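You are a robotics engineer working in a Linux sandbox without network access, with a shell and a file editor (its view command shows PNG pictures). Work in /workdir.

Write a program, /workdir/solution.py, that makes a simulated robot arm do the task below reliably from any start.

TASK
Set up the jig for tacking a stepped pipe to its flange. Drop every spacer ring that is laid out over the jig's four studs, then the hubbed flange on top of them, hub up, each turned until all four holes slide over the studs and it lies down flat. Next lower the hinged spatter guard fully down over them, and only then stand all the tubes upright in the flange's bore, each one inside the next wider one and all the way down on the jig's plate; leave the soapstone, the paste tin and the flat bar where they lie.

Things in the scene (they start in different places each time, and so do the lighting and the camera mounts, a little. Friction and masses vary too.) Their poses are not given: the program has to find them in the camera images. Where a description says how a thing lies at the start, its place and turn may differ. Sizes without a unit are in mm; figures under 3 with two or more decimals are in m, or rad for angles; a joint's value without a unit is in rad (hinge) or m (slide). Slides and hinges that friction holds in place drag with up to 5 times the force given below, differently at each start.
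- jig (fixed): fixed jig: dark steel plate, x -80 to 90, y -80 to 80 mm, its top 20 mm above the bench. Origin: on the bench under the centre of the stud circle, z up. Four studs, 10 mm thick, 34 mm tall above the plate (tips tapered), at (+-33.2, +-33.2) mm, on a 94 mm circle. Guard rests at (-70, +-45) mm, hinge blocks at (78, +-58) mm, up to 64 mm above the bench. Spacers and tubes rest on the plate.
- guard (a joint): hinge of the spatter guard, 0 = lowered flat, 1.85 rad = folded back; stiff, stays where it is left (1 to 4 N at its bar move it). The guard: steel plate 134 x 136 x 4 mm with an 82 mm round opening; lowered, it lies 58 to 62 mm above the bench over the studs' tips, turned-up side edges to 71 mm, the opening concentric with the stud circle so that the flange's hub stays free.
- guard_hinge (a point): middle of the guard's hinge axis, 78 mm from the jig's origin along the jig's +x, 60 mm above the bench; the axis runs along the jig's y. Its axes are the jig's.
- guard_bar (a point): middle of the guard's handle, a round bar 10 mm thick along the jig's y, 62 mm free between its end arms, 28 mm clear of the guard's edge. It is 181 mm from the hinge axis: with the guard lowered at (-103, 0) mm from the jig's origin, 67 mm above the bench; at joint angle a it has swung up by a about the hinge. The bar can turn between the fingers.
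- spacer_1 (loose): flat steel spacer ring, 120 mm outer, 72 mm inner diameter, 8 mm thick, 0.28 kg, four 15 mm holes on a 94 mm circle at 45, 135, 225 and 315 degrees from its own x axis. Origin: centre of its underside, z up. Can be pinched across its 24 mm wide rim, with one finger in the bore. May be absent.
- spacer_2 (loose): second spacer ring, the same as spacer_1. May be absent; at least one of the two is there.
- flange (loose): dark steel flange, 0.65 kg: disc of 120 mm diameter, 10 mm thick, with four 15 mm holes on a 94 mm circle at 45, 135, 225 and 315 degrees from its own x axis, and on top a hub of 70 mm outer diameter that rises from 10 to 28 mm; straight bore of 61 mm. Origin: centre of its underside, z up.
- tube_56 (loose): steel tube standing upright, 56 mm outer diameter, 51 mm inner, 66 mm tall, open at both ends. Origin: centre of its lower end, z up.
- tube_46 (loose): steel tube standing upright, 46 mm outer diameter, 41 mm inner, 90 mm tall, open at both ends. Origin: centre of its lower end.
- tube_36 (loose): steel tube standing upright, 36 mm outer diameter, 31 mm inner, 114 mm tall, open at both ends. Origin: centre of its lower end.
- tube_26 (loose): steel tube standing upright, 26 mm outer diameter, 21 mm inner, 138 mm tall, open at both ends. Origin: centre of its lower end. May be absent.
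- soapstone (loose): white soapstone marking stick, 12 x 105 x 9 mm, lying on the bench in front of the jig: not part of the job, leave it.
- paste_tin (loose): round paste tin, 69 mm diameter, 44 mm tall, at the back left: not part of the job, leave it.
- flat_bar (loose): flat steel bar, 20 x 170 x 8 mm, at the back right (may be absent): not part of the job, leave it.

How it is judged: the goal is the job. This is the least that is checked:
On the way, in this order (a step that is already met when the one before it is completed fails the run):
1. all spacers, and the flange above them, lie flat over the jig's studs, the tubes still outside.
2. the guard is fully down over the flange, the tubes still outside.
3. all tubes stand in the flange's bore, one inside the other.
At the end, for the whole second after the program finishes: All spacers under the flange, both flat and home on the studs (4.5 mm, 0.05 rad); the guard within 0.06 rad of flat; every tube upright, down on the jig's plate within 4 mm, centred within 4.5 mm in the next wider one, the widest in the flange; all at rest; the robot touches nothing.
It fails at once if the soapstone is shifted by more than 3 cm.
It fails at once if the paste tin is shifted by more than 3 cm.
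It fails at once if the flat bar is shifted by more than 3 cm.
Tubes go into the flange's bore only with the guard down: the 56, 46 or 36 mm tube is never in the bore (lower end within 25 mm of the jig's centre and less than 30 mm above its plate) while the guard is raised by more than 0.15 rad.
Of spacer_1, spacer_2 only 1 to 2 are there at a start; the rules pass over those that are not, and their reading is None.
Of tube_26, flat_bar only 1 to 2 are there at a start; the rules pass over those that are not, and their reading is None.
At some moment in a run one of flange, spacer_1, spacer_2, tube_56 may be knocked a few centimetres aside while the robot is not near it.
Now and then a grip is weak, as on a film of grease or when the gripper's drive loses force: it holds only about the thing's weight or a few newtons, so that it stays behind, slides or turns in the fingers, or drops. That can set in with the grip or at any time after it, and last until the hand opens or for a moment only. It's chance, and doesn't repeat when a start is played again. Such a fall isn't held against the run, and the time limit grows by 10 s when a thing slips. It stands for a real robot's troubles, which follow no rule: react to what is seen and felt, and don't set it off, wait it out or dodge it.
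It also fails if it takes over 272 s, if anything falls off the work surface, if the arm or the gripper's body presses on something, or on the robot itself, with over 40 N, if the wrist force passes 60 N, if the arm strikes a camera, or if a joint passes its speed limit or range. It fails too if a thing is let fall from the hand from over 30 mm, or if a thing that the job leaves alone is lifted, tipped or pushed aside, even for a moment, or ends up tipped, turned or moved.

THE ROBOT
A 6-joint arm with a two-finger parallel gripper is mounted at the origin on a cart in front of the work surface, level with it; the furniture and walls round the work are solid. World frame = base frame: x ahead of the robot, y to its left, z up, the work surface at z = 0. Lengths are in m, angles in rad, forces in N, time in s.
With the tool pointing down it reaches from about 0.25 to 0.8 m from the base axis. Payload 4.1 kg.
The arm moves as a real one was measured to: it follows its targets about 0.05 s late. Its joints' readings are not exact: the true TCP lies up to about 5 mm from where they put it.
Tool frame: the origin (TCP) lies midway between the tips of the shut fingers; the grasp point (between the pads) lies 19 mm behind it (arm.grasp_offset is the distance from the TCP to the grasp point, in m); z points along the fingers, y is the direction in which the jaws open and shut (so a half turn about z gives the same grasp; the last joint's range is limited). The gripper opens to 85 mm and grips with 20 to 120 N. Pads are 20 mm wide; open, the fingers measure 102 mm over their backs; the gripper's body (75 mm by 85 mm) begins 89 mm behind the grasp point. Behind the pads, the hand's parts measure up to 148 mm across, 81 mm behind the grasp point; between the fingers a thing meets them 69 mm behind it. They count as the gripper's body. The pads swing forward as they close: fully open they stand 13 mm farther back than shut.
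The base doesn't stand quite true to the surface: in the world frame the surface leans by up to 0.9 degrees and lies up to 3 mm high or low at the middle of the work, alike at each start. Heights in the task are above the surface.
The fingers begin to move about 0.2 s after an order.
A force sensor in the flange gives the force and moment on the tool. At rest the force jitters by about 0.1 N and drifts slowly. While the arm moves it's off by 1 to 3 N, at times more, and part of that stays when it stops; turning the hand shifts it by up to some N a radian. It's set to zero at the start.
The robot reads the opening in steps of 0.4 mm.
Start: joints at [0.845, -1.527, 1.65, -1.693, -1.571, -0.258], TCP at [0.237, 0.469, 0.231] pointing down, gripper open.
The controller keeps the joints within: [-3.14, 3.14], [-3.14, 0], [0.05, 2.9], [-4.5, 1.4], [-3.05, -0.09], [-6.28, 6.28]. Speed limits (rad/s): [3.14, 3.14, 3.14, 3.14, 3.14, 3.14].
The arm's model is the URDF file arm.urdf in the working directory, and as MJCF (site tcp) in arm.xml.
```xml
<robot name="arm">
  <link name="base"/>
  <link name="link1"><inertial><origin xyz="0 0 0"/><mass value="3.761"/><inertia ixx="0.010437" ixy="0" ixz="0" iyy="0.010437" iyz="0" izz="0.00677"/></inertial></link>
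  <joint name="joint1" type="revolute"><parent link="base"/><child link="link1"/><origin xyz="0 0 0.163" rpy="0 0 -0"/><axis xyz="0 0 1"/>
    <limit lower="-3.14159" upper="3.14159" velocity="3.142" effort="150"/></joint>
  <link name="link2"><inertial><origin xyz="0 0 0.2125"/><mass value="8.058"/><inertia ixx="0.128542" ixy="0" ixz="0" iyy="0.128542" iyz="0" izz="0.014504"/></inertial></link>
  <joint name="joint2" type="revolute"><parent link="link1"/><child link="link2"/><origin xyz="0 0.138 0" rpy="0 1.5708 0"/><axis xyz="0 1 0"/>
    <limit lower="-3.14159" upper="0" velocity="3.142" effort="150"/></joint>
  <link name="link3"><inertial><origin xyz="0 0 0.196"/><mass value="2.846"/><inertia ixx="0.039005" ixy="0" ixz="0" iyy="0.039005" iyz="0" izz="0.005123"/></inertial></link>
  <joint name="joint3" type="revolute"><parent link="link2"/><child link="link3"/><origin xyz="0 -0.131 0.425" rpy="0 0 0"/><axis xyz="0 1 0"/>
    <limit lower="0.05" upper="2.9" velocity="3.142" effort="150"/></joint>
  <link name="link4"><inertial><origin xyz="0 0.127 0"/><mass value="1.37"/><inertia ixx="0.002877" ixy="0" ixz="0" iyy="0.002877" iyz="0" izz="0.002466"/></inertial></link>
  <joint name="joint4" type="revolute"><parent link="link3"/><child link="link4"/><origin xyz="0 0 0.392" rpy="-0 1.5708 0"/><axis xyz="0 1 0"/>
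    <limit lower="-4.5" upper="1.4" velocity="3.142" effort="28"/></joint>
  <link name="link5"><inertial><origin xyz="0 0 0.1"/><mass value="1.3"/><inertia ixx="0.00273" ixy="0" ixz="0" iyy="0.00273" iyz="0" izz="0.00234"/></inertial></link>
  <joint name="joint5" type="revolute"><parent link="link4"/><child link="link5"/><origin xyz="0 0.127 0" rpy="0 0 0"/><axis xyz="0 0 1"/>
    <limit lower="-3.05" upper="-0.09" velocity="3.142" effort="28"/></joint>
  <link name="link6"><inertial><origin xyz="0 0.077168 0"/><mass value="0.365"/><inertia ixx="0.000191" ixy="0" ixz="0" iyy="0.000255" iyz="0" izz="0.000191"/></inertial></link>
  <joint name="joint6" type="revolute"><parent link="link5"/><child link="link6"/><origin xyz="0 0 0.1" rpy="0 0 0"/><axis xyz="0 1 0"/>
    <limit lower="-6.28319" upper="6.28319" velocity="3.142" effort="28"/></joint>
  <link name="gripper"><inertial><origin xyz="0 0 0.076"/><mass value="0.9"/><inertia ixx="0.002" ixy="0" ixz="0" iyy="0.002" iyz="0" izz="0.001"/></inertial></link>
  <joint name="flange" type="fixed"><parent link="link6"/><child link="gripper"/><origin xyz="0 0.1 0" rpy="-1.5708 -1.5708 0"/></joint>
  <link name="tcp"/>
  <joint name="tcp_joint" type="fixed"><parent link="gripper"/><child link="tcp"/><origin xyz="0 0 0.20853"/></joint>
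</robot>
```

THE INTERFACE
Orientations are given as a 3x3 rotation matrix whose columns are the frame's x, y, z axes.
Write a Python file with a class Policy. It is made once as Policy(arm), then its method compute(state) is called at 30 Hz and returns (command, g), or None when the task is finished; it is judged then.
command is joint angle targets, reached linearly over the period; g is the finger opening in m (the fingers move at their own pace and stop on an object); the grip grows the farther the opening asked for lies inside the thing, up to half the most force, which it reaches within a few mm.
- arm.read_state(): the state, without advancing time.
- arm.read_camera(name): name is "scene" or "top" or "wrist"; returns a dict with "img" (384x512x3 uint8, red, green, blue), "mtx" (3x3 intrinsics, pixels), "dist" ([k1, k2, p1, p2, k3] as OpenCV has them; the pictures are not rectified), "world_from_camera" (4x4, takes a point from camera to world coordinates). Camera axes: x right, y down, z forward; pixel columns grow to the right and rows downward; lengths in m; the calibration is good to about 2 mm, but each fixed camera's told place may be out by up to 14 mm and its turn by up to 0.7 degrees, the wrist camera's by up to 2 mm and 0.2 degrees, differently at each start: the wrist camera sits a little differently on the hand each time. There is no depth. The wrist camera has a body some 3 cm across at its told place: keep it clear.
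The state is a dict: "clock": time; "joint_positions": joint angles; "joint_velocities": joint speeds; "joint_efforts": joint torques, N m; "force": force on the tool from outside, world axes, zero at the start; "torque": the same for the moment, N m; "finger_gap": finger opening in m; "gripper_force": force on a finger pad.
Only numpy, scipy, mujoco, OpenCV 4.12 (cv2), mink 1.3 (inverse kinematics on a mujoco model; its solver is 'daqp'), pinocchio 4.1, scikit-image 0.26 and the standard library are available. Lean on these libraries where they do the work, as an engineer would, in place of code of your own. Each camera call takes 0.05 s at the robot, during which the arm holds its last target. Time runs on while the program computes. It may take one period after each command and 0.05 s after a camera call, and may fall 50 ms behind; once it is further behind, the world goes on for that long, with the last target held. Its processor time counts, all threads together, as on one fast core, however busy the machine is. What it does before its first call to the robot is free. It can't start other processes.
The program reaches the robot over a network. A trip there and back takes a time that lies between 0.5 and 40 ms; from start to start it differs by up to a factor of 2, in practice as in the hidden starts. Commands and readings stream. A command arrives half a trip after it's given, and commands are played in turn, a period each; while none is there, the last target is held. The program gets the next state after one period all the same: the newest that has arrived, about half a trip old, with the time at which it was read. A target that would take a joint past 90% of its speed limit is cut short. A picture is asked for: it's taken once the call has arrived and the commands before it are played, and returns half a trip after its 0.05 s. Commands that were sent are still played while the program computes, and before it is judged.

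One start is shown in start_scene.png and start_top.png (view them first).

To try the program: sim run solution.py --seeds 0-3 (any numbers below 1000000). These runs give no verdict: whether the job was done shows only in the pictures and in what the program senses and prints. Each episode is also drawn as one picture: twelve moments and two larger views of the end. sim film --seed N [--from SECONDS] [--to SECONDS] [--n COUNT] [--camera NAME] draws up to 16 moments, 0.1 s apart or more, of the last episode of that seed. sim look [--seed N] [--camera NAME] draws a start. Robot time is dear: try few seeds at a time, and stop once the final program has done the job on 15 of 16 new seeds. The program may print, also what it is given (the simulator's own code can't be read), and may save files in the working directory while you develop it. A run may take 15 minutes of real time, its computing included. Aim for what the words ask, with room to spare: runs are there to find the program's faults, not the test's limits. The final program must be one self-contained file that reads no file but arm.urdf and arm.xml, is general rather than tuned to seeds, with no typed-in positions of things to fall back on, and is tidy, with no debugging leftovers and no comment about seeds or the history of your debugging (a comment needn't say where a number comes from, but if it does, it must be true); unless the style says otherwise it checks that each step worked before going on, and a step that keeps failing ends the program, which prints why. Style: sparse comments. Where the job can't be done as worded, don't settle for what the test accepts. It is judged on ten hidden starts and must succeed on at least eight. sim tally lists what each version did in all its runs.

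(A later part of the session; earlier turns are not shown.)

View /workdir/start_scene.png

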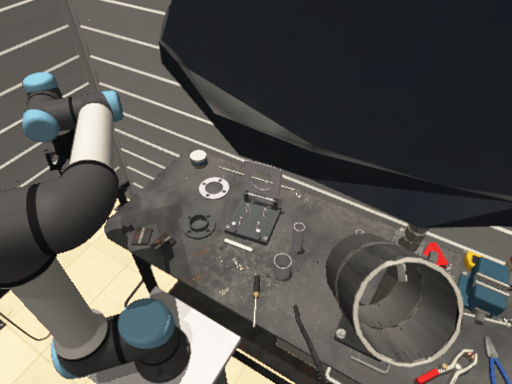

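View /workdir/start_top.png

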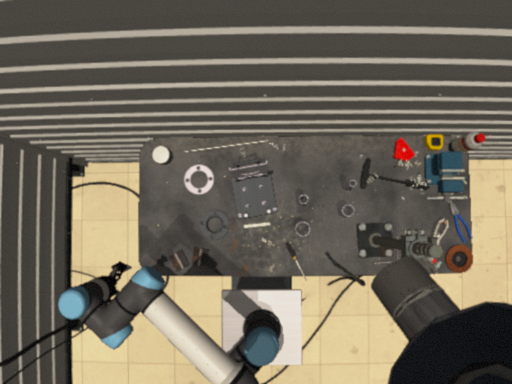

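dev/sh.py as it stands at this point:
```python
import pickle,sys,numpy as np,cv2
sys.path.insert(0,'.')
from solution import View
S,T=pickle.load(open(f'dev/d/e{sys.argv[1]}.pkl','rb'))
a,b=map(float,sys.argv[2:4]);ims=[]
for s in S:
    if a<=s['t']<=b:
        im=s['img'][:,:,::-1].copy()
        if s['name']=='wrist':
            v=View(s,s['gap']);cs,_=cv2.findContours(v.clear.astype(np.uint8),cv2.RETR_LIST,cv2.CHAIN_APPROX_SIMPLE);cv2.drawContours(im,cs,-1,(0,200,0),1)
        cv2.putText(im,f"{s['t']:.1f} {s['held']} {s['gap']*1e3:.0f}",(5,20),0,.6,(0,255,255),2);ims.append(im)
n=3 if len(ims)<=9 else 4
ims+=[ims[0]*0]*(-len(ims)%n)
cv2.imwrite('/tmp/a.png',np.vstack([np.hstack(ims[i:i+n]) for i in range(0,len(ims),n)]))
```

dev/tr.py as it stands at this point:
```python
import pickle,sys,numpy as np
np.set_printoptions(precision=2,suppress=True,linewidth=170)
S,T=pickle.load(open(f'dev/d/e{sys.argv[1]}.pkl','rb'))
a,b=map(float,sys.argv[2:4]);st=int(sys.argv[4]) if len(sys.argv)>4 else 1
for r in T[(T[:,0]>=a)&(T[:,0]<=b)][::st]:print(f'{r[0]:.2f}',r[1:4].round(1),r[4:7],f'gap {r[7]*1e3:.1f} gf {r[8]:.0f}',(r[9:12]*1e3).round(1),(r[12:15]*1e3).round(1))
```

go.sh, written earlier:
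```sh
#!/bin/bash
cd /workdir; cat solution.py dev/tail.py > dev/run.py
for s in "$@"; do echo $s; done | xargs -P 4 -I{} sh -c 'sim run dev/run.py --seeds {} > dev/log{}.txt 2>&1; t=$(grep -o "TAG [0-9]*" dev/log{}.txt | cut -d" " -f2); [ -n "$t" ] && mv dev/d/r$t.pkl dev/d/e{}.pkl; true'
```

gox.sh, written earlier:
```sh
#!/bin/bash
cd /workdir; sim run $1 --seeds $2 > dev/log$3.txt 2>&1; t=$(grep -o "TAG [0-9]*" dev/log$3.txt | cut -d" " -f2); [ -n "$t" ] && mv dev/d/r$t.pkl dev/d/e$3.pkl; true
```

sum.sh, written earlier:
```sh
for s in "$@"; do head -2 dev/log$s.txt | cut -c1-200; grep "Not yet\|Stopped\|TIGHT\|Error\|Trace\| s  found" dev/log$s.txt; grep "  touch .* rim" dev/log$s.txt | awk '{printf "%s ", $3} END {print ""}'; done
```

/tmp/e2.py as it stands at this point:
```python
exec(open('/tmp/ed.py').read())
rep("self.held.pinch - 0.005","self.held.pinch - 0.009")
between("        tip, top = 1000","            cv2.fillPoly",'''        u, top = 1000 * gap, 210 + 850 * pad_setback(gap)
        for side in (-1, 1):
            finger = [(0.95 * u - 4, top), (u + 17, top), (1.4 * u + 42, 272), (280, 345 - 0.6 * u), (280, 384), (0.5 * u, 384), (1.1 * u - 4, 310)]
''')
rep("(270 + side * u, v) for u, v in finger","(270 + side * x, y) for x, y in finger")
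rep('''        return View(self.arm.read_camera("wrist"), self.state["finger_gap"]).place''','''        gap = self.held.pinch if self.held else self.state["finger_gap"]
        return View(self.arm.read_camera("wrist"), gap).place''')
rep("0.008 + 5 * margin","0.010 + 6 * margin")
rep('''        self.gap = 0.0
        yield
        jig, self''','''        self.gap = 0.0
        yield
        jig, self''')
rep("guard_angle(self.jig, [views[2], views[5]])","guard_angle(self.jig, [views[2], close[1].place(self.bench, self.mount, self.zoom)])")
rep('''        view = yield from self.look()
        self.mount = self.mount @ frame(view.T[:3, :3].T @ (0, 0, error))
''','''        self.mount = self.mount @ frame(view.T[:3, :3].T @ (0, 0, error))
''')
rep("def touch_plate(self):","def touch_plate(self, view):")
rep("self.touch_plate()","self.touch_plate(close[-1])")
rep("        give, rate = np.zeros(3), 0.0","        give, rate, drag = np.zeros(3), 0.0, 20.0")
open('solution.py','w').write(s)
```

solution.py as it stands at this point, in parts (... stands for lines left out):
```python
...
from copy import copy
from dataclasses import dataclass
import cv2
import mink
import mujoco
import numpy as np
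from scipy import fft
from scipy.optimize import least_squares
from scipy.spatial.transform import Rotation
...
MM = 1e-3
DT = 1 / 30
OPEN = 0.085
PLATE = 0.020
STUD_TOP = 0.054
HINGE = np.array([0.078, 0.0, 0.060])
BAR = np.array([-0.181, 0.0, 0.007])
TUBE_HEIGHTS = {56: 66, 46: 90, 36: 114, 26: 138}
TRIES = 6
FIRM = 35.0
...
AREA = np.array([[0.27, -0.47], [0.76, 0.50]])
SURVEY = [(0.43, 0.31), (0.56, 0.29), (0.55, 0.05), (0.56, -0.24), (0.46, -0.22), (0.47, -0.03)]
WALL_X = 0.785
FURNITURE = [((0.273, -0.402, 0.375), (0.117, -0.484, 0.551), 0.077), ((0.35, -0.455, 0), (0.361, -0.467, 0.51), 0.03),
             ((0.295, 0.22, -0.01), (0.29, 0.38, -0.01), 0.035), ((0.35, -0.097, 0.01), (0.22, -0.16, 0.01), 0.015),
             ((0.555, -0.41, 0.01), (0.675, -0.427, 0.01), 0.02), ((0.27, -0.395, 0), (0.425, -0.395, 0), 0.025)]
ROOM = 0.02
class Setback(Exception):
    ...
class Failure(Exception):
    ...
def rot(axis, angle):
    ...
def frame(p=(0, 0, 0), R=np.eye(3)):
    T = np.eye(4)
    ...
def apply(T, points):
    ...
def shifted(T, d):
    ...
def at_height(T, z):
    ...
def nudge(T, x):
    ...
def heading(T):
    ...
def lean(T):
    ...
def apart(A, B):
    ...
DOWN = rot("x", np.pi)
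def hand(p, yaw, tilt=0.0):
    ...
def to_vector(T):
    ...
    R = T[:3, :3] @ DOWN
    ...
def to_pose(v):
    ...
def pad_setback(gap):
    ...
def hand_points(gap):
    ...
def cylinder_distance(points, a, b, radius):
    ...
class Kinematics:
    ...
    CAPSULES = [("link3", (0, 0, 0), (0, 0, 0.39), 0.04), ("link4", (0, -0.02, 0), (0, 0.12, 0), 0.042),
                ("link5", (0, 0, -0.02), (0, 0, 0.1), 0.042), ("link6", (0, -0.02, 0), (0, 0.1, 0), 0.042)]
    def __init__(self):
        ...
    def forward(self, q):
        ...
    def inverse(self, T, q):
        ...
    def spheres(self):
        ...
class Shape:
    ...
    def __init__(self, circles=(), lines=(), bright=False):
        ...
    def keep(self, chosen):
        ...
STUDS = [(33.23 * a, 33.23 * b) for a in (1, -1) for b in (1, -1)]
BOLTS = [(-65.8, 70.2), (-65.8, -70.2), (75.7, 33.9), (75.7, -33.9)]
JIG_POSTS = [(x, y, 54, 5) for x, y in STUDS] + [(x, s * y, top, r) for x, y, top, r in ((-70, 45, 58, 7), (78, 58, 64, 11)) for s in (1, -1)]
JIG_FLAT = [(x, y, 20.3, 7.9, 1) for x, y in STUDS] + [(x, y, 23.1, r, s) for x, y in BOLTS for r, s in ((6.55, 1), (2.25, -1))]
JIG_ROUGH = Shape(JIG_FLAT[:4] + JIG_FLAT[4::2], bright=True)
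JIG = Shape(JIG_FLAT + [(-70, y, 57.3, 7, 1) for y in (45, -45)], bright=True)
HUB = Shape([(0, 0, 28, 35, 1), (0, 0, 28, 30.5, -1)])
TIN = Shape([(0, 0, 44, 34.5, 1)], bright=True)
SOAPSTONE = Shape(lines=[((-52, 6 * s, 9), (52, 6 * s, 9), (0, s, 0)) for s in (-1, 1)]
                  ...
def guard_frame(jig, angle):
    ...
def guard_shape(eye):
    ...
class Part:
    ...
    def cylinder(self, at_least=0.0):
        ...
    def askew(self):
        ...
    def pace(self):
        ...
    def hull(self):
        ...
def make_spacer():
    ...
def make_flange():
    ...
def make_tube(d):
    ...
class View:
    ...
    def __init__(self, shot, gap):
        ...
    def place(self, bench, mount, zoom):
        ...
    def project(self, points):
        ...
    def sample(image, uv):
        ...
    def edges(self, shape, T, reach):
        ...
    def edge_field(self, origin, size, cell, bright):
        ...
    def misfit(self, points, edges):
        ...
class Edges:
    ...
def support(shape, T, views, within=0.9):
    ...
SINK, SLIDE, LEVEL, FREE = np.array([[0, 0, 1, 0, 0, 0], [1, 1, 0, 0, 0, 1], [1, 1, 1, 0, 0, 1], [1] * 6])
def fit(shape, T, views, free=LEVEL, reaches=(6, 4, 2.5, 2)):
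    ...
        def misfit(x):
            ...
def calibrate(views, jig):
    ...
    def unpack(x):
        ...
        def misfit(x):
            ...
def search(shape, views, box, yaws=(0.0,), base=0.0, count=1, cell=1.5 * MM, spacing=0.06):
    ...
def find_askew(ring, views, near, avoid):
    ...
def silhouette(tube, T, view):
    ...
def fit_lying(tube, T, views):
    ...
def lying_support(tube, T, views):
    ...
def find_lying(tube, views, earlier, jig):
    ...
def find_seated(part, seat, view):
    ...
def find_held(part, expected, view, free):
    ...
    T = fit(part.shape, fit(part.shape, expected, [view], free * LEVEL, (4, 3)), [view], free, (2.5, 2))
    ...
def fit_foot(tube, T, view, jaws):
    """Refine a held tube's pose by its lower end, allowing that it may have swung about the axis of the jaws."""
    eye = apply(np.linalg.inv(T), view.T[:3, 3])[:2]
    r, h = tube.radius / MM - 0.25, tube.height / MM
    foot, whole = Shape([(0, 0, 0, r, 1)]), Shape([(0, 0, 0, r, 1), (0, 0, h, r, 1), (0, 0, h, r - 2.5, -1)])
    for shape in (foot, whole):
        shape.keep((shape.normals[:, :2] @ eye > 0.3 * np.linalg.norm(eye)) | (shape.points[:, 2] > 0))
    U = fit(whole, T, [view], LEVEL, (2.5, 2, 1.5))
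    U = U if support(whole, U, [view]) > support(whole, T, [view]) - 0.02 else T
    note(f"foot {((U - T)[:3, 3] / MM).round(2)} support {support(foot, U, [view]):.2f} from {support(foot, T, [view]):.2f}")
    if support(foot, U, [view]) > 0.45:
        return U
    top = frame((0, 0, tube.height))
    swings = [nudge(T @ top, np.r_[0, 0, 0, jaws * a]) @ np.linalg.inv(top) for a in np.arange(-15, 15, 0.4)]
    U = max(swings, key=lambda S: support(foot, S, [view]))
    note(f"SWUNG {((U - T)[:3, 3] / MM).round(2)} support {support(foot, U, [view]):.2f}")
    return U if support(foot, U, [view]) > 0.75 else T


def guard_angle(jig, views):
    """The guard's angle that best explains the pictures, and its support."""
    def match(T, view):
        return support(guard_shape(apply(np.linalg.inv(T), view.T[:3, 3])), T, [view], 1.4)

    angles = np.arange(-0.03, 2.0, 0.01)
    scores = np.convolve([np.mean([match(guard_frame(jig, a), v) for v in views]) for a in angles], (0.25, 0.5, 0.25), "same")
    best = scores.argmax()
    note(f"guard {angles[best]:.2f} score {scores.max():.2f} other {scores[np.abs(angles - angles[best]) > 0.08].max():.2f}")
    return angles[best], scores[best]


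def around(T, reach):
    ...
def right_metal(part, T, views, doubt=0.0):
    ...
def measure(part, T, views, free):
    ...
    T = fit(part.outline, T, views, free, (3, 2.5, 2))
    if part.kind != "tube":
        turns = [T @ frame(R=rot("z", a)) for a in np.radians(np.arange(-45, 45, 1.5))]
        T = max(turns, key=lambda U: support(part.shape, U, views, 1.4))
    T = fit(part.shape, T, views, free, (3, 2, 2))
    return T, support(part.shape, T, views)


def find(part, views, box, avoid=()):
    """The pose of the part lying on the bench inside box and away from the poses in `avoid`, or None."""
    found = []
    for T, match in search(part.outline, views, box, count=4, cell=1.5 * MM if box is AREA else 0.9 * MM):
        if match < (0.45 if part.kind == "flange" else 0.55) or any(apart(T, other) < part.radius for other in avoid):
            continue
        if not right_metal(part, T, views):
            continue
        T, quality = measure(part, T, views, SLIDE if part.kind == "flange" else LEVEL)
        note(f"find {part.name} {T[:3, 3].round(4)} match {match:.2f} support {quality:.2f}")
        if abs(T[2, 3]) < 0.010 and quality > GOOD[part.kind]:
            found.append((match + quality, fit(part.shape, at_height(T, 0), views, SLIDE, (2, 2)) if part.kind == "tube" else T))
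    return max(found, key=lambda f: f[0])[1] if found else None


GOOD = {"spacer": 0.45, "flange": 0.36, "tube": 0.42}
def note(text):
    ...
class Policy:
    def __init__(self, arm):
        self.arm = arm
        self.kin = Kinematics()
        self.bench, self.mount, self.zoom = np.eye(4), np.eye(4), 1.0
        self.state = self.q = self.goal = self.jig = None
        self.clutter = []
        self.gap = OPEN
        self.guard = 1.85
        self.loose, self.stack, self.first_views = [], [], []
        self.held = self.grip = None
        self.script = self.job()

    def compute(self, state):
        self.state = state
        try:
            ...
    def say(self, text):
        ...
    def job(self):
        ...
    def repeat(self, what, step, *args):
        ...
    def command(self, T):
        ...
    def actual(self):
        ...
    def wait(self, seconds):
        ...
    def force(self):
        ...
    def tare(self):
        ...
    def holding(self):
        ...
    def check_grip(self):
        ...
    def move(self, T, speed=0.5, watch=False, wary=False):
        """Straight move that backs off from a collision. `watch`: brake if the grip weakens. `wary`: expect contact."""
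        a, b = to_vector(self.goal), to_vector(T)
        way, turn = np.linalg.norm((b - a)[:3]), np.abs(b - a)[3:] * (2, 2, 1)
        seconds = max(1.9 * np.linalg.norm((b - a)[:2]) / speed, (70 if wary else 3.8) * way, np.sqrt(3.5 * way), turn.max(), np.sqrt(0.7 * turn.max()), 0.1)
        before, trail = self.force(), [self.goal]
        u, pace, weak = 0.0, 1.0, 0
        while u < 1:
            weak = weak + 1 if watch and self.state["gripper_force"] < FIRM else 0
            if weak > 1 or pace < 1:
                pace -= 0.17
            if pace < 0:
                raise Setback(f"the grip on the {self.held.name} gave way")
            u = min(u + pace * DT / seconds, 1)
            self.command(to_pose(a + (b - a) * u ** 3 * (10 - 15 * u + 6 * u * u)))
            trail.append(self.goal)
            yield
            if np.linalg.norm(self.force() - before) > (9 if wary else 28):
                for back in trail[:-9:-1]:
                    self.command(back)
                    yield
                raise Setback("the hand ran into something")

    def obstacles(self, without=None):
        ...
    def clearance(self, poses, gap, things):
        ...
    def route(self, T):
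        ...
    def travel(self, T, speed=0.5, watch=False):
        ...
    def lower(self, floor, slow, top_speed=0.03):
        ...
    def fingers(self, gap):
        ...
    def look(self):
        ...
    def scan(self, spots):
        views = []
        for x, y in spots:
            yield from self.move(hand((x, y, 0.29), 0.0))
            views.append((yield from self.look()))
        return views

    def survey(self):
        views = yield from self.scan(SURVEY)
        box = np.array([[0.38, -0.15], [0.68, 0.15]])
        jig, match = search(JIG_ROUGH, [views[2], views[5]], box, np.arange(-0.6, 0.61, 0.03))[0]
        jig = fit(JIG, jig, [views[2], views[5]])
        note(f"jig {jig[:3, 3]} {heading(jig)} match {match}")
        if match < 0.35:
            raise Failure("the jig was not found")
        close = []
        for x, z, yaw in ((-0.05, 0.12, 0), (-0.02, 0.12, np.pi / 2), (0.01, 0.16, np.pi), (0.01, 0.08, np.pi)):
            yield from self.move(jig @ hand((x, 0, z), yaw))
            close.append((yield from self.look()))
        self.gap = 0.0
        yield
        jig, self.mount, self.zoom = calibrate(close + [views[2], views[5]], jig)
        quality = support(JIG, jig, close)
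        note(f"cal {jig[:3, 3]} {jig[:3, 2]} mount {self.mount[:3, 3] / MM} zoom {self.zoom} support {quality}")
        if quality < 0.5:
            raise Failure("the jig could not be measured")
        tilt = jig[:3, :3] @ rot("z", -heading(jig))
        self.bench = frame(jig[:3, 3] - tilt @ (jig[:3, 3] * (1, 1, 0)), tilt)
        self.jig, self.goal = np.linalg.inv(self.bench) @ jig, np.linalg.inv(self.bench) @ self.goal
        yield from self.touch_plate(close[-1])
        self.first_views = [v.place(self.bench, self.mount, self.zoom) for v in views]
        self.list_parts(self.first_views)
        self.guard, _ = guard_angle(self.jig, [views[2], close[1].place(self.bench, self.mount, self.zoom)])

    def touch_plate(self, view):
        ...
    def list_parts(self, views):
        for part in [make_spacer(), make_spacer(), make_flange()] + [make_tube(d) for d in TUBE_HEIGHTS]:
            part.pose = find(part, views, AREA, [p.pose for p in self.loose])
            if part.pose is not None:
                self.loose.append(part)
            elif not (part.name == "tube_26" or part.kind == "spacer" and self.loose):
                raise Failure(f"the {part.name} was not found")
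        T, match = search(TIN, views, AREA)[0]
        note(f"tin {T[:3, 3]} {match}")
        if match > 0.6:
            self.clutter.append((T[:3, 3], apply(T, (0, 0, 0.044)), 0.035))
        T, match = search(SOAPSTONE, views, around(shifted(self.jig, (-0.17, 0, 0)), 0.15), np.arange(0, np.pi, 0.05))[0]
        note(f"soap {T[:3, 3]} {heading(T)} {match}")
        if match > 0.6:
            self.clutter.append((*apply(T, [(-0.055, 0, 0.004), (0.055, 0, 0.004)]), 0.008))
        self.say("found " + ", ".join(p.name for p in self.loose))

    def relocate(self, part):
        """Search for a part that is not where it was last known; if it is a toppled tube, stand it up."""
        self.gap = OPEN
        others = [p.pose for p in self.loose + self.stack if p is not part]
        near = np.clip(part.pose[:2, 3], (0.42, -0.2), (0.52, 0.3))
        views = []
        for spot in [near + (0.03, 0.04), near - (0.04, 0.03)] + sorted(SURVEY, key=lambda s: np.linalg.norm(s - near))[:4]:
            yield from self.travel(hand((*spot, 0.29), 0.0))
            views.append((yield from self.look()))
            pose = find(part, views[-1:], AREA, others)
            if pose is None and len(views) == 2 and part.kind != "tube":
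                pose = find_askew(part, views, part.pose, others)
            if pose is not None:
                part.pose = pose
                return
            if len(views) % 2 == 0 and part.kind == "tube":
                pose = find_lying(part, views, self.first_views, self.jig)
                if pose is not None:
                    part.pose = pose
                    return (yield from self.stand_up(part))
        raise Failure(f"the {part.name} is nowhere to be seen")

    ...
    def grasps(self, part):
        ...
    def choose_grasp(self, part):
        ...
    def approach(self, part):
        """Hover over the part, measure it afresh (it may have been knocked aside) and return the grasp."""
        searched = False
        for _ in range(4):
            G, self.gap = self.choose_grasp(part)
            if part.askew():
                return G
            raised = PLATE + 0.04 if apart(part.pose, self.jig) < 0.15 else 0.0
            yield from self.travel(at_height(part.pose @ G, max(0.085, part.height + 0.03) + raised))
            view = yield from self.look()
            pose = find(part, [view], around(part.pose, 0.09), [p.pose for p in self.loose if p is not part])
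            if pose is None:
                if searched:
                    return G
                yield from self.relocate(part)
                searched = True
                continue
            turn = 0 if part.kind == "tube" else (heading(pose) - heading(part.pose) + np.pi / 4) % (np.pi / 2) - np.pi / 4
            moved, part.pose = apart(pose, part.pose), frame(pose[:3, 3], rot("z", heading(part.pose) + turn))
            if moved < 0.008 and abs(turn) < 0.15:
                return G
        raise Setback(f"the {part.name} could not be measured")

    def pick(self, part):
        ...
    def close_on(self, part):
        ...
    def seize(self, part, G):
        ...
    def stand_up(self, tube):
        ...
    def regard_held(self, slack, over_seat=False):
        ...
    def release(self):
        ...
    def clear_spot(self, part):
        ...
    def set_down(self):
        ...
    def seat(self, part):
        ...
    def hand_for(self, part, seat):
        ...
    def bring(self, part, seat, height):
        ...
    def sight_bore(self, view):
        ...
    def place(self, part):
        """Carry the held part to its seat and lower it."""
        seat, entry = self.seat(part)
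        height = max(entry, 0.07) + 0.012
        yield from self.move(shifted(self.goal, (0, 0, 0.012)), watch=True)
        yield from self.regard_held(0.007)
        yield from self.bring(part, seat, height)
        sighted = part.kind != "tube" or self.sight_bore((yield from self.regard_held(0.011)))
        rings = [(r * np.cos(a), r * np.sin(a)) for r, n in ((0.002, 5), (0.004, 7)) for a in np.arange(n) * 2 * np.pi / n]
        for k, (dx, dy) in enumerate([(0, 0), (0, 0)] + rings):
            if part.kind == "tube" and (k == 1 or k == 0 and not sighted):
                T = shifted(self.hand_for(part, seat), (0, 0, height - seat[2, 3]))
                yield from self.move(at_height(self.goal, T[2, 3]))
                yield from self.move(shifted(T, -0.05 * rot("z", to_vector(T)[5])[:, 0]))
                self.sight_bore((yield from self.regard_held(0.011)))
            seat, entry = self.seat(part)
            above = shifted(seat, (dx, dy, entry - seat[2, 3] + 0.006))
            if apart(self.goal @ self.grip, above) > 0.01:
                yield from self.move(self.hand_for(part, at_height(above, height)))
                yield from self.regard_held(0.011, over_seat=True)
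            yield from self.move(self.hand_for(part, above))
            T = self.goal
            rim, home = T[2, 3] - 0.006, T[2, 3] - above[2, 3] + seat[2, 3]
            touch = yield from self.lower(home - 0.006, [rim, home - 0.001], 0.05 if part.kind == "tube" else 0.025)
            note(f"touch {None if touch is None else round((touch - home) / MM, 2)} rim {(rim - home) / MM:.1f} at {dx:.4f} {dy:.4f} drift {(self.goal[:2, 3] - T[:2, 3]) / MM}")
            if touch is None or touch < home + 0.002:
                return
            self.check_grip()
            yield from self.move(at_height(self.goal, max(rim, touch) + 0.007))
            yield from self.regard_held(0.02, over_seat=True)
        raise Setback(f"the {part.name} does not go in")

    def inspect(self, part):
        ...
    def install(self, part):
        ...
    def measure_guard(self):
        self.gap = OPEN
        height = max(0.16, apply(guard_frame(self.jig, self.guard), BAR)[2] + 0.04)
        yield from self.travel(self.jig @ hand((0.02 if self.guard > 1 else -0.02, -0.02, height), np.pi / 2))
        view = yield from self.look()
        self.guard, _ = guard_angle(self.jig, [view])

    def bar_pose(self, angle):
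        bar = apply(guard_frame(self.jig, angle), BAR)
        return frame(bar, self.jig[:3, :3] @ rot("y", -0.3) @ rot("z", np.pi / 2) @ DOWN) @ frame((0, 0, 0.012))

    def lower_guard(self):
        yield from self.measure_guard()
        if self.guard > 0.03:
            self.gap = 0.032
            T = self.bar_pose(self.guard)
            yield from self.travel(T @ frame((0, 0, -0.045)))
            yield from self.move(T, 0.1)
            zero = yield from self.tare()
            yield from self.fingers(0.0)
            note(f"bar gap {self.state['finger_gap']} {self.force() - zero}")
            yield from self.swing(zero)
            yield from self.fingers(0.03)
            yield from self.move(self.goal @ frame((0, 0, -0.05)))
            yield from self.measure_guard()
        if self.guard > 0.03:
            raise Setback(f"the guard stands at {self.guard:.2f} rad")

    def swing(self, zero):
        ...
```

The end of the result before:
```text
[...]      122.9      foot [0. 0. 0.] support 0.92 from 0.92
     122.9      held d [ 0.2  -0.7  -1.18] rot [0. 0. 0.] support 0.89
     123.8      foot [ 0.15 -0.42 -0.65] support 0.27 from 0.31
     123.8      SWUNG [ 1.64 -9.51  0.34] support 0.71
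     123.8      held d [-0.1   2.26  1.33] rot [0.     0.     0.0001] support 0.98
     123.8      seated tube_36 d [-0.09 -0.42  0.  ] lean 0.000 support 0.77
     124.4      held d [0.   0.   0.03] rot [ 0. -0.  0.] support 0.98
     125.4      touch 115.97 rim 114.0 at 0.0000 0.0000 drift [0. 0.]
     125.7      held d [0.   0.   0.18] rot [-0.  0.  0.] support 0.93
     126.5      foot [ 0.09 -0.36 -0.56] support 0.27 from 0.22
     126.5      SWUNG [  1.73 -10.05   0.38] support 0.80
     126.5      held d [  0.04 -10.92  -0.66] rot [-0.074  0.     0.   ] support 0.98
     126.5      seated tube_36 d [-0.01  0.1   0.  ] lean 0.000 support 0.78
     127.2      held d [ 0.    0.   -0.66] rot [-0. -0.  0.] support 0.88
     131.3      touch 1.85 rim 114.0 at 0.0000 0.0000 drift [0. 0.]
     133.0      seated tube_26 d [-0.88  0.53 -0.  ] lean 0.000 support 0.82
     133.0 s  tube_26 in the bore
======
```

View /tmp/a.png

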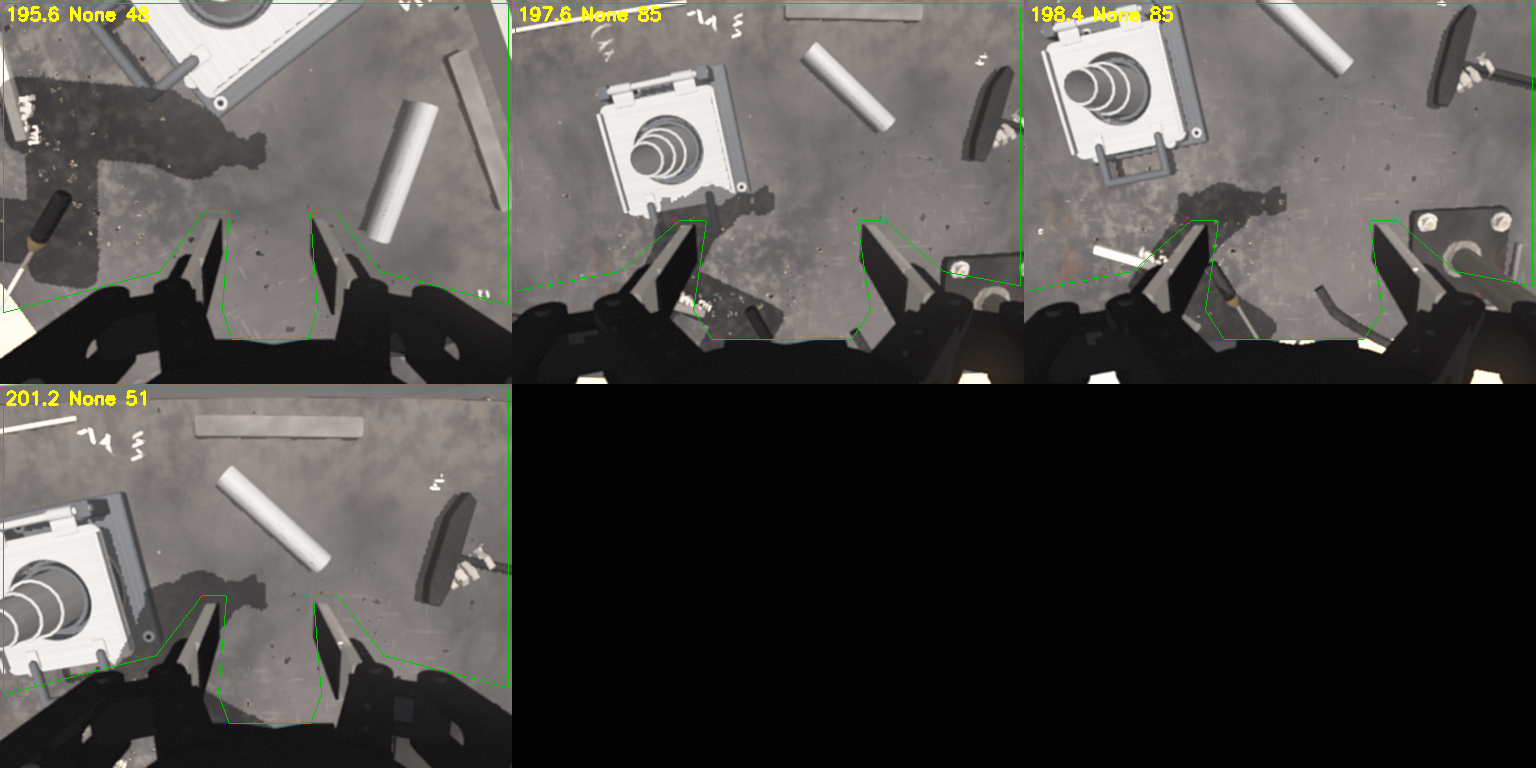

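```bash
cd /workdir; python dev/sh.py x1 30 71; python dev/tr.py x1 46.5 51.2 4
```

View /tmp/a.png

```text
46.52 [-0.9  9.3  1.1] [ 0.02  0.02 -0.12] gap 38.1 gf 0 [531.4  20.1 290. ] [529.3  17.6 290. ]
46.66 [-1.7 10.4  0.2] [ 0.04  0.03 -0.15] gap 38.1 gf 0 [534.   23.2 290. ] [532.2  21.  290. ]
46.79 [-1.4  9.6  0. ] [ 0.02  0.03 -0.16] gap 38.1 gf 0 [536.1  25.7 290. ] [534.6  24.  290. ]
46.92 [-3.1 10.9  0.5] [ 0.03  0.04 -0.16] gap 38.1 gf 0 [537.8  27.7 290. ] [536.6  26.3 290. ]
47.06 [-3.3 10.8  0.3] [ 0.03  0.05 -0.17] gap 38.1 gf 0 [539.   29.2 290. ] [538.2  28.2 290. ]
47.19 [-3.6 10.3 -0. ] [ 0.03  0.04 -0.18] gap 38.1 gf 0 [539.8  30.1 290. ] [539.3  29.5 290. ]
47.33 [-4.2 10.2  0.3] [ 0.03  0.05 -0.17] gap 38.1 gf 0 [540.3  30.7 290. ] [540.   30.3 290. ]
47.46 [-3.9  9.8  1. ] [ 0.03  0.05 -0.18] gap 38.1 gf 0 [540.4  30.9 290. ] [540.3  30.7 290. ]
47.59 [-4.   9.6  0.5] [ 0.02  0.05 -0.17] gap 38.1 gf 0 [540.5  30.9 290. ] [540.5  30.9 290. ]
47.73 [-3.9 10.   1.3] [ 0.03  0.06 -0.18] gap 38.1 gf 0 [540.5  30.9 283.8] [540.5  30.9 289.7]
47.86 [-3.4 10.8  2.8] [ 0.05  0.06 -0.18] gap 38.1 gf 0 [540.5  30.9 252.5] [540.9  30.8 277.8]
47.99 [-3.4 10.   2.7] [ 0.03  0.06 -0.17] gap 38.1 gf 0 [540.5  30.9 198.1] [541.   30.8 238.9]
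48.12 [-3.5  9.5  0.4] [ 0.02  0.06 -0.17] gap 38.1 gf 0 [540.5  30.9 139.3] [540.7  30.9 180.8]
48.26 [-4.3 10.1 -0.3] [ 0.01  0.06 -0.18] gap 38.1 gf 0 [540.5  30.9  97.6] [540.2  30.9 124.7]
48.39 [-3.8 11.2 -1.9] [ 0.02  0.05 -0.18] gap 38.1 gf 0 [540.5  30.9  83. ] [539.9  31.   90.3]
48.52 [-3.1 10.1 -0.1] [ 0.03  0.05 -0.18] gap 38.1 gf 0 [540.5  30.9  82.5] [540.1  30.9  82.1]
48.66 [-4.1 10.5  0.2] [ 0.03  0.05 -0.18] gap 38.1 gf 0 [540.5  30.9  82.3] [540.5  30.9  82.4]
48.79 [-3.7 10.3  0.6] [ 0.03  0.05 -0.18] gap 38.1 gf 0 [540.5  30.9  81.5] [540.5  30.9  82.1]
48.92 [-3.7 10.6  0.6] [ 0.03  0.05 -0.18] gap 38.1 gf 0 [540.5  30.9  80. ] [540.5  30.9  81.1]
49.06 [-3.5  9.9  1. ] [ 0.03  0.06 -0.18] gap 38.1 gf 0 [540.6  31.   77.8] [540.6  30.9  79.4]
49.19 [-3.4 10.1  0.5] [ 0.02  0.05 -0.18] gap 38.1 gf 0 [540.7  31.   74.9] [540.6  31.   77. ]
49.33 [-3.5 10.3  0.2] [ 0.02  0.05 -0.17] gap 38.1 gf 0 [540.7  31.1  71.6] [540.7  31.   74. ]
49.46 [-3.7 10.   0.2] [ 0.01  0.05 -0.18] gap 38.1 gf 0 [540.8  31.1  68. ] [540.8  31.1  70.6]
49.59 [-4.  10.5  0.4] [ 0.02  0.06 -0.19] gap 38.1 gf 0 [540.9  31.2  64.5] [540.8  31.1  67. ]
49.73 [-3.7  9.8  0.4] [ 0.02  0.05 -0.17] gap 38.1 gf 0 [541.   31.2  61.3] [540.9  31.2  63.5]
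49.86 [-3.5  9.8  1.1] [ 0.02  0.06 -0.17] gap 38.1 gf 0 [541.   31.2  58.6] [541.   31.2  60.5]
49.99 [-3.9 10.4  0.4] [ 0.03  0.06 -0.17] gap 38.1 gf 0 [541.1  31.3  56.6] [541.   31.2  57.9]
50.12 [-4.  10.4  0.6] [ 0.03  0.06 -0.17] gap 38.1 gf 0 [541.1  31.3  55.3] [541.1  31.3  56.1]
50.26 [-3.7 10.2  0.9] [ 0.02  0.06 -0.18] gap 38.1 gf 0 [541.1  31.3  54.7] [541.1  31.3  55. ]
50.39 [-3.5 10.4  1.2] [ 0.02  0.06 -0.19] gap 38.1 gf 0 [541.1  31.3  54.6] [541.1  31.3  54.6]
50.52 [-4.  10.5  1.2] [ 0.03  0.06 -0.18] gap 38.1 gf 0 [541.1  31.3  54.6] [541.1  31.3  54.6]
50.66 [-4.  10.5  1.2] [ 0.02  0.07 -0.18] gap 38.1 gf 0 [541.1  31.3  54.6] [541.1  31.3  54.6]
50.79 [-4.  10.6  0.9] [ 0.02  0.06 -0.18] gap 22.3 gf 0 [541.1  31.3  54.6] [541.1  31.3  54.6]
50.92 [-4.  10.3  0.9] [ 0.03  0.07 -0.18] gap 9.0 gf 0 [541.1  31.3  54.6] [541.1  31.3  54.6]
51.06 [-3.9 10.6  1.1] [ 0.03  0.06 -0.19] gap 9.0 gf 0 [541.1  31.3  54.6] [541.1  31.3  54.6]
51.19 [-3.6 10.4  1.1] [ 0.01  0.06 -0.19] gap 9.0 gf 0 [541.1  31.3  54.7] [541.1  31.3  54.6]
```

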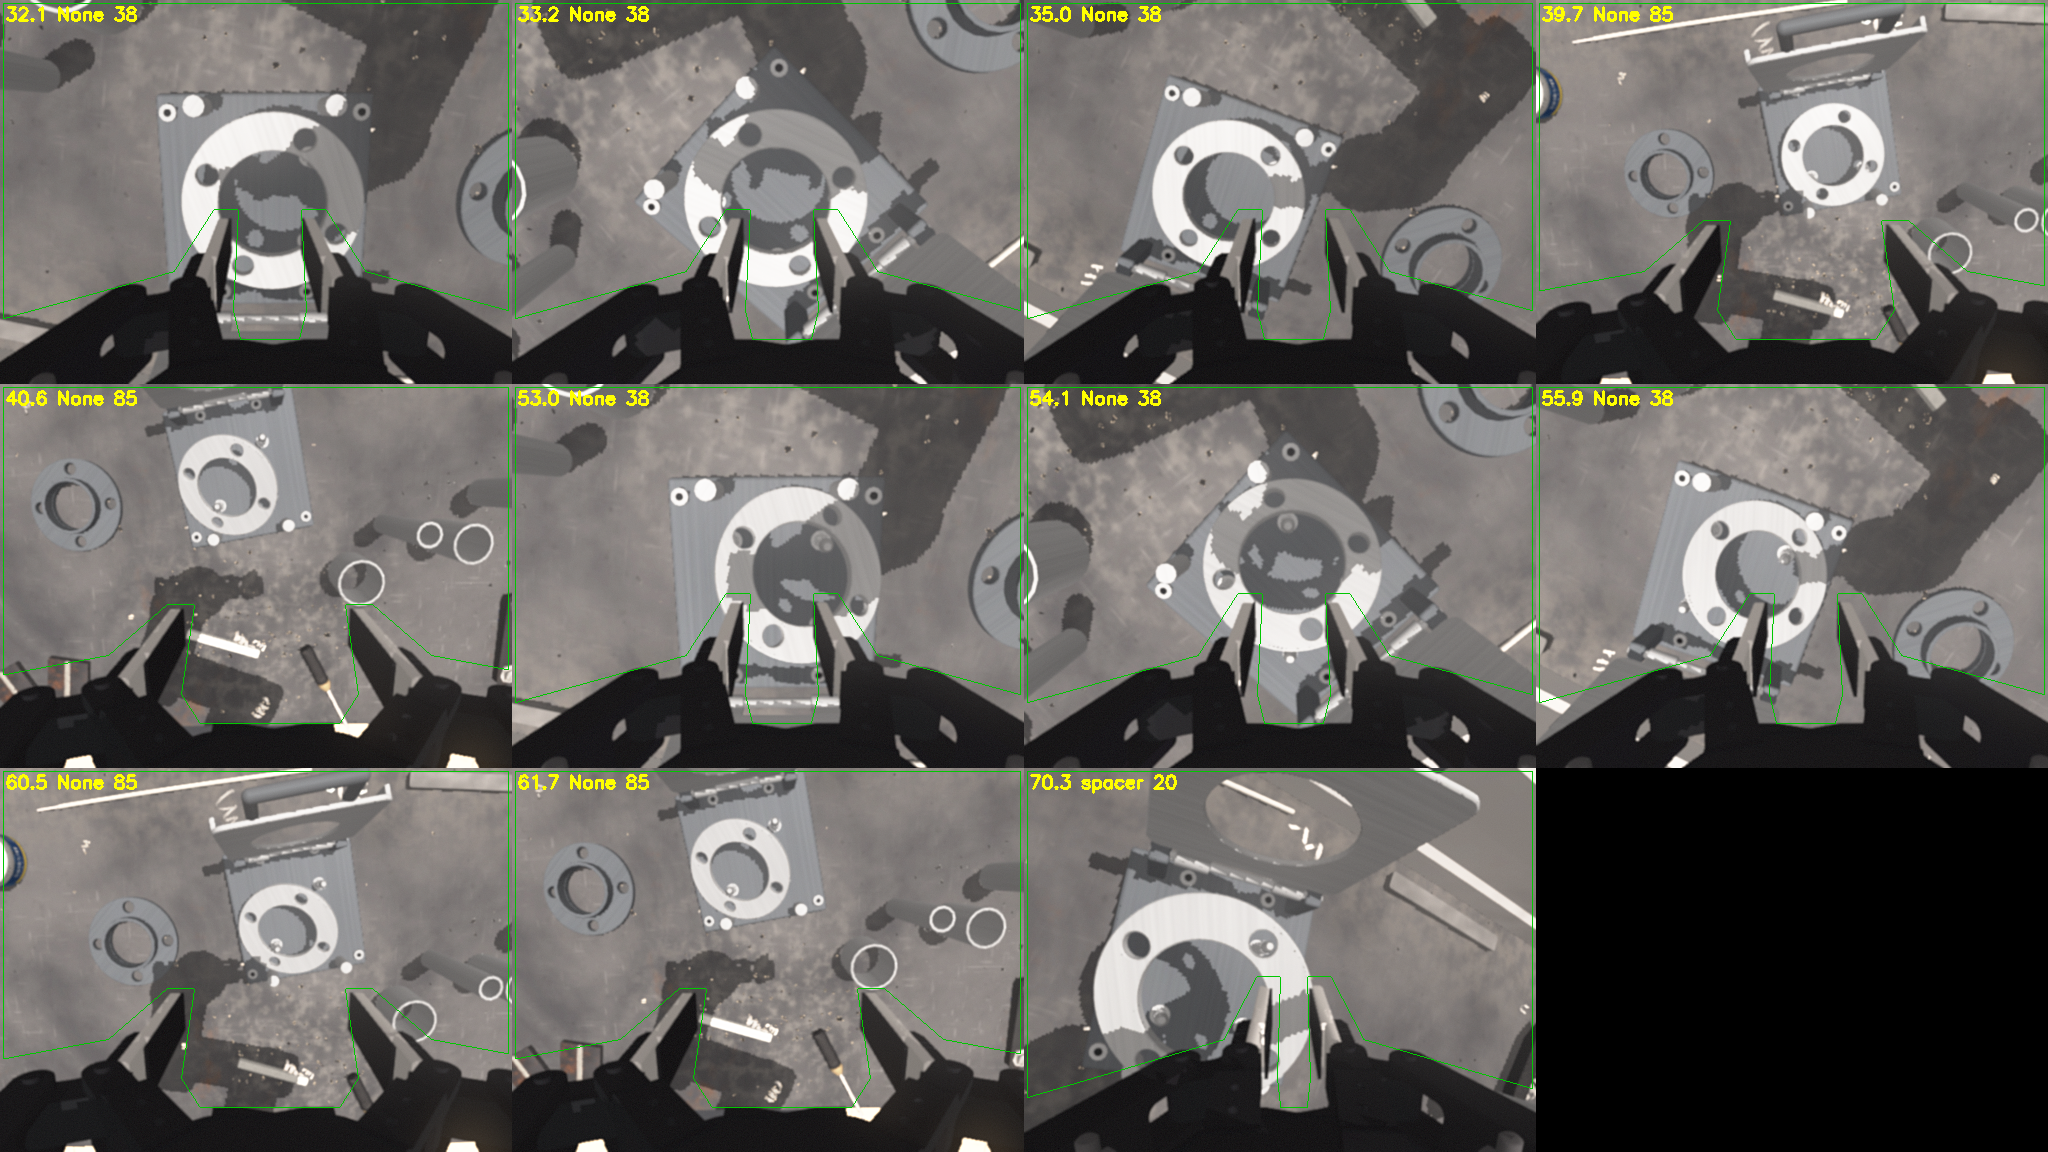

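```bash
cd /workdir; cat > /tmp/e10.py <<'E'
exec(open('/tmp/ed.py').read())
rep('''            if np.linalg.norm(self.force() - before) > (9 if wary else 28):''','''            felt = np.linalg.norm(self.force() - before) if wary else np.linalg.norm(self.force()) - np.linalg.norm(before)
            if felt > (9 if wary else 22):''')
rep('''        before, trail = self.force(), [self.goal]
''','''        before, trail = (yield from self.tare()) if wary else self.force(), [self.goal]
''')
rep("np.sqrt(3.5 * way), turn.max(),","np.sqrt(3.5 * way), 1.2 * turn.max(),")
rep("return U if support(foot, U, [view]) > 0.75 else T","return U if support(foot, U, [view]) > max(0.65, support(foot, T, [view]) + 0.33) else T")
rep("def find(part, views, box, avoid=()):","def find(part, views, box, jig, avoid):")
rep('''inside box and away from the poses in `avoid`''','''inside box, away from the jig and the poses in `avoid`''')
rep('''        if not right_metal(part, T, views):
            continue''','''        if apart(T, jig) < 0.07 + part.radius or not right_metal(part, T, views):
            continue''')
rep('''            part.pose = find(part, views, AREA, [p.pose for p in self.loose])
''','''            # A part that was knocked between pictures matches only in single ones.
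            for some in [views] + [[v] for v in views[::-1] if part.name != "tube_26"]:
                part.pose = find(part, some, AREA, self.jig, [p.pose for p in self.loose])
                if part.pose is not None:
                    break
''')
rep("find(part, views[-1:], AREA, others)","find(part, views[-1:], AREA, self.jig, others)")
rep("around(part.pose, 0.09), [p","around(part.pose, 0.09), self.jig, [p")
rep("touch < home + 0.002","touch < home + 0.006")
between("        yield from self.travel(self.jig @ hand((0.02 if","    def bar_pose",'''        views = []
        for x in (0.045, 0.0):
            yield from self.travel(self.jig @ hand((x - 0.04 * (self.guard < 1), -0.02, height), np.pi / 2))
            views.append((yield from self.look()))
        self.guard, _ = guard_angle(self.jig, views)

''')
rep("self.guard, _ = guard_angle(self.jig, views)","self.guard = guard_angle(self.jig, views)")
rep("self.guard, _ = guard_angle(self.jig, [views","self.guard = guard_angle(self.jig, [views")
rep("    return angles[best], scores[best]","    return angles[best]")
rep("best explains the pictures, and its support.","best explains the pictures.")
rep('''        yield from self.measure_guard()
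        if self.guard > 0.03:
            self.gap''','''        yield from self.measure_guard()
        if self.guard > 0.03:
            self.gap''')
open('solution.py','w').write(s)
E
python /tmp/e10.py
cat >> dev/exp2.py <<'E'
    def compute(self, st):
        r = super().compute(st)
        if r is not None and BARSLIP and self.gap == 0.0 and len(self.stack) and self.guard < BARSLIP[0]:
            self.n = getattr(self, 'n', 0) + 1
            if self.n > 25: BARSLIP.pop(0); self.n = 0
            return r[0], 0.0105
        return r
E
(cat solution.py dev/tail.py; echo "BARSLIP=[0.9,0.35];PLAN={'spacer':(-0.02,0.03,0.5),'tube_26':(-1,1,.35)}"; cat dev/exp2.py) > dev/x1.py
(cat solution.py dev/tail.py; echo "BARSLIP=[];PLAN={'flange':(-0.015,0.025,0.2),'tube_36':(-1,1,.45),'tube_56':(1,1,.8)}"; cat dev/exp2.py) > dev/x2.py
dev/gox.sh dev/x1.py 4 x1 & dev/gox.sh dev/x2.py 6 x2 & dev/go.sh 16 21; wait; sh dev/sum.sh 16 21 x1 x2; grep "guard\|swing" dev/logx1.txt
```

```text
seed 16: ran (121.67 s, 8.35 s of it while the program computed)
  peaks (forces smoothed over 0.04 s; joint_speed as a share of its limit): {'wrist_N': 22.81, 'joint_speed': 0.62}
      16.4 s  found spacer, flange, tube_56, tube_46, tube_36, tube_26
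-1.32 -1.08 -0.46 -0.37 -0.81 -1.51 
seed 21: ran (149.77 s, 12.14 s of it while the program computed)
  peaks (forces smoothed over 0.04 s; joint_speed as a share of its limit): {'wrist_N': 21.67, 'joint_speed': 0.49}
      16.2 s  found spacer, spacer, flange, tube_56, tube_46, tube_36, tube_26
      95.9 s  tube_46 in the bore? Not yet: the grip on the tube_46 gave way
     103.5 s  tube_46 in the bore? Not yet: the tube_46 has moved in the hand
-1.39 -1.47 -2.52 -0.95 -1.14 -1.02 -1.07 
seed 4: ran (73.47 s, 11.17 s of it while the program computed)
  peaks (forces smoothed over 0.04 s; joint_speed as a share of its limit): {'wrist_N': 22.21, 'joint_speed': 0.77}
      15.9 s  found spacer, flange, tube_56, tube_46, tube_36, tube_26
      28.3 s  spacer on the studs? Not yet: INJECTED
      52.5 s  spacer on the studs? Not yet: the grip on the spacer gave way
    Stopped: the spacer is nowhere to be seen

seed 6: ran (163.01 s, 16.51 s of it while the program computed)
  peaks (forces smoothed over 0.04 s; joint_speed as a share of its limit): {'wrist_N': 58.97, 'joint_speed': 0.55}
      16.6 s  found spacer, spacer, flange, tube_56, tube_46, tube_36
      59.0 s  flange on the studs? Not yet: INJECTED
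     114.9 s  tube_56 in the bore? Not yet: the hand ran into something
     152.6 s  tube_36 in the bore? Not yet: INJECTED
    Stopped: the tube_36 lies where it cannot be gripped
-1.35 -1.38 -2.18 -0.45 -1.05 
      15.9      guard 1.73 score 0.48 other 0.37
```

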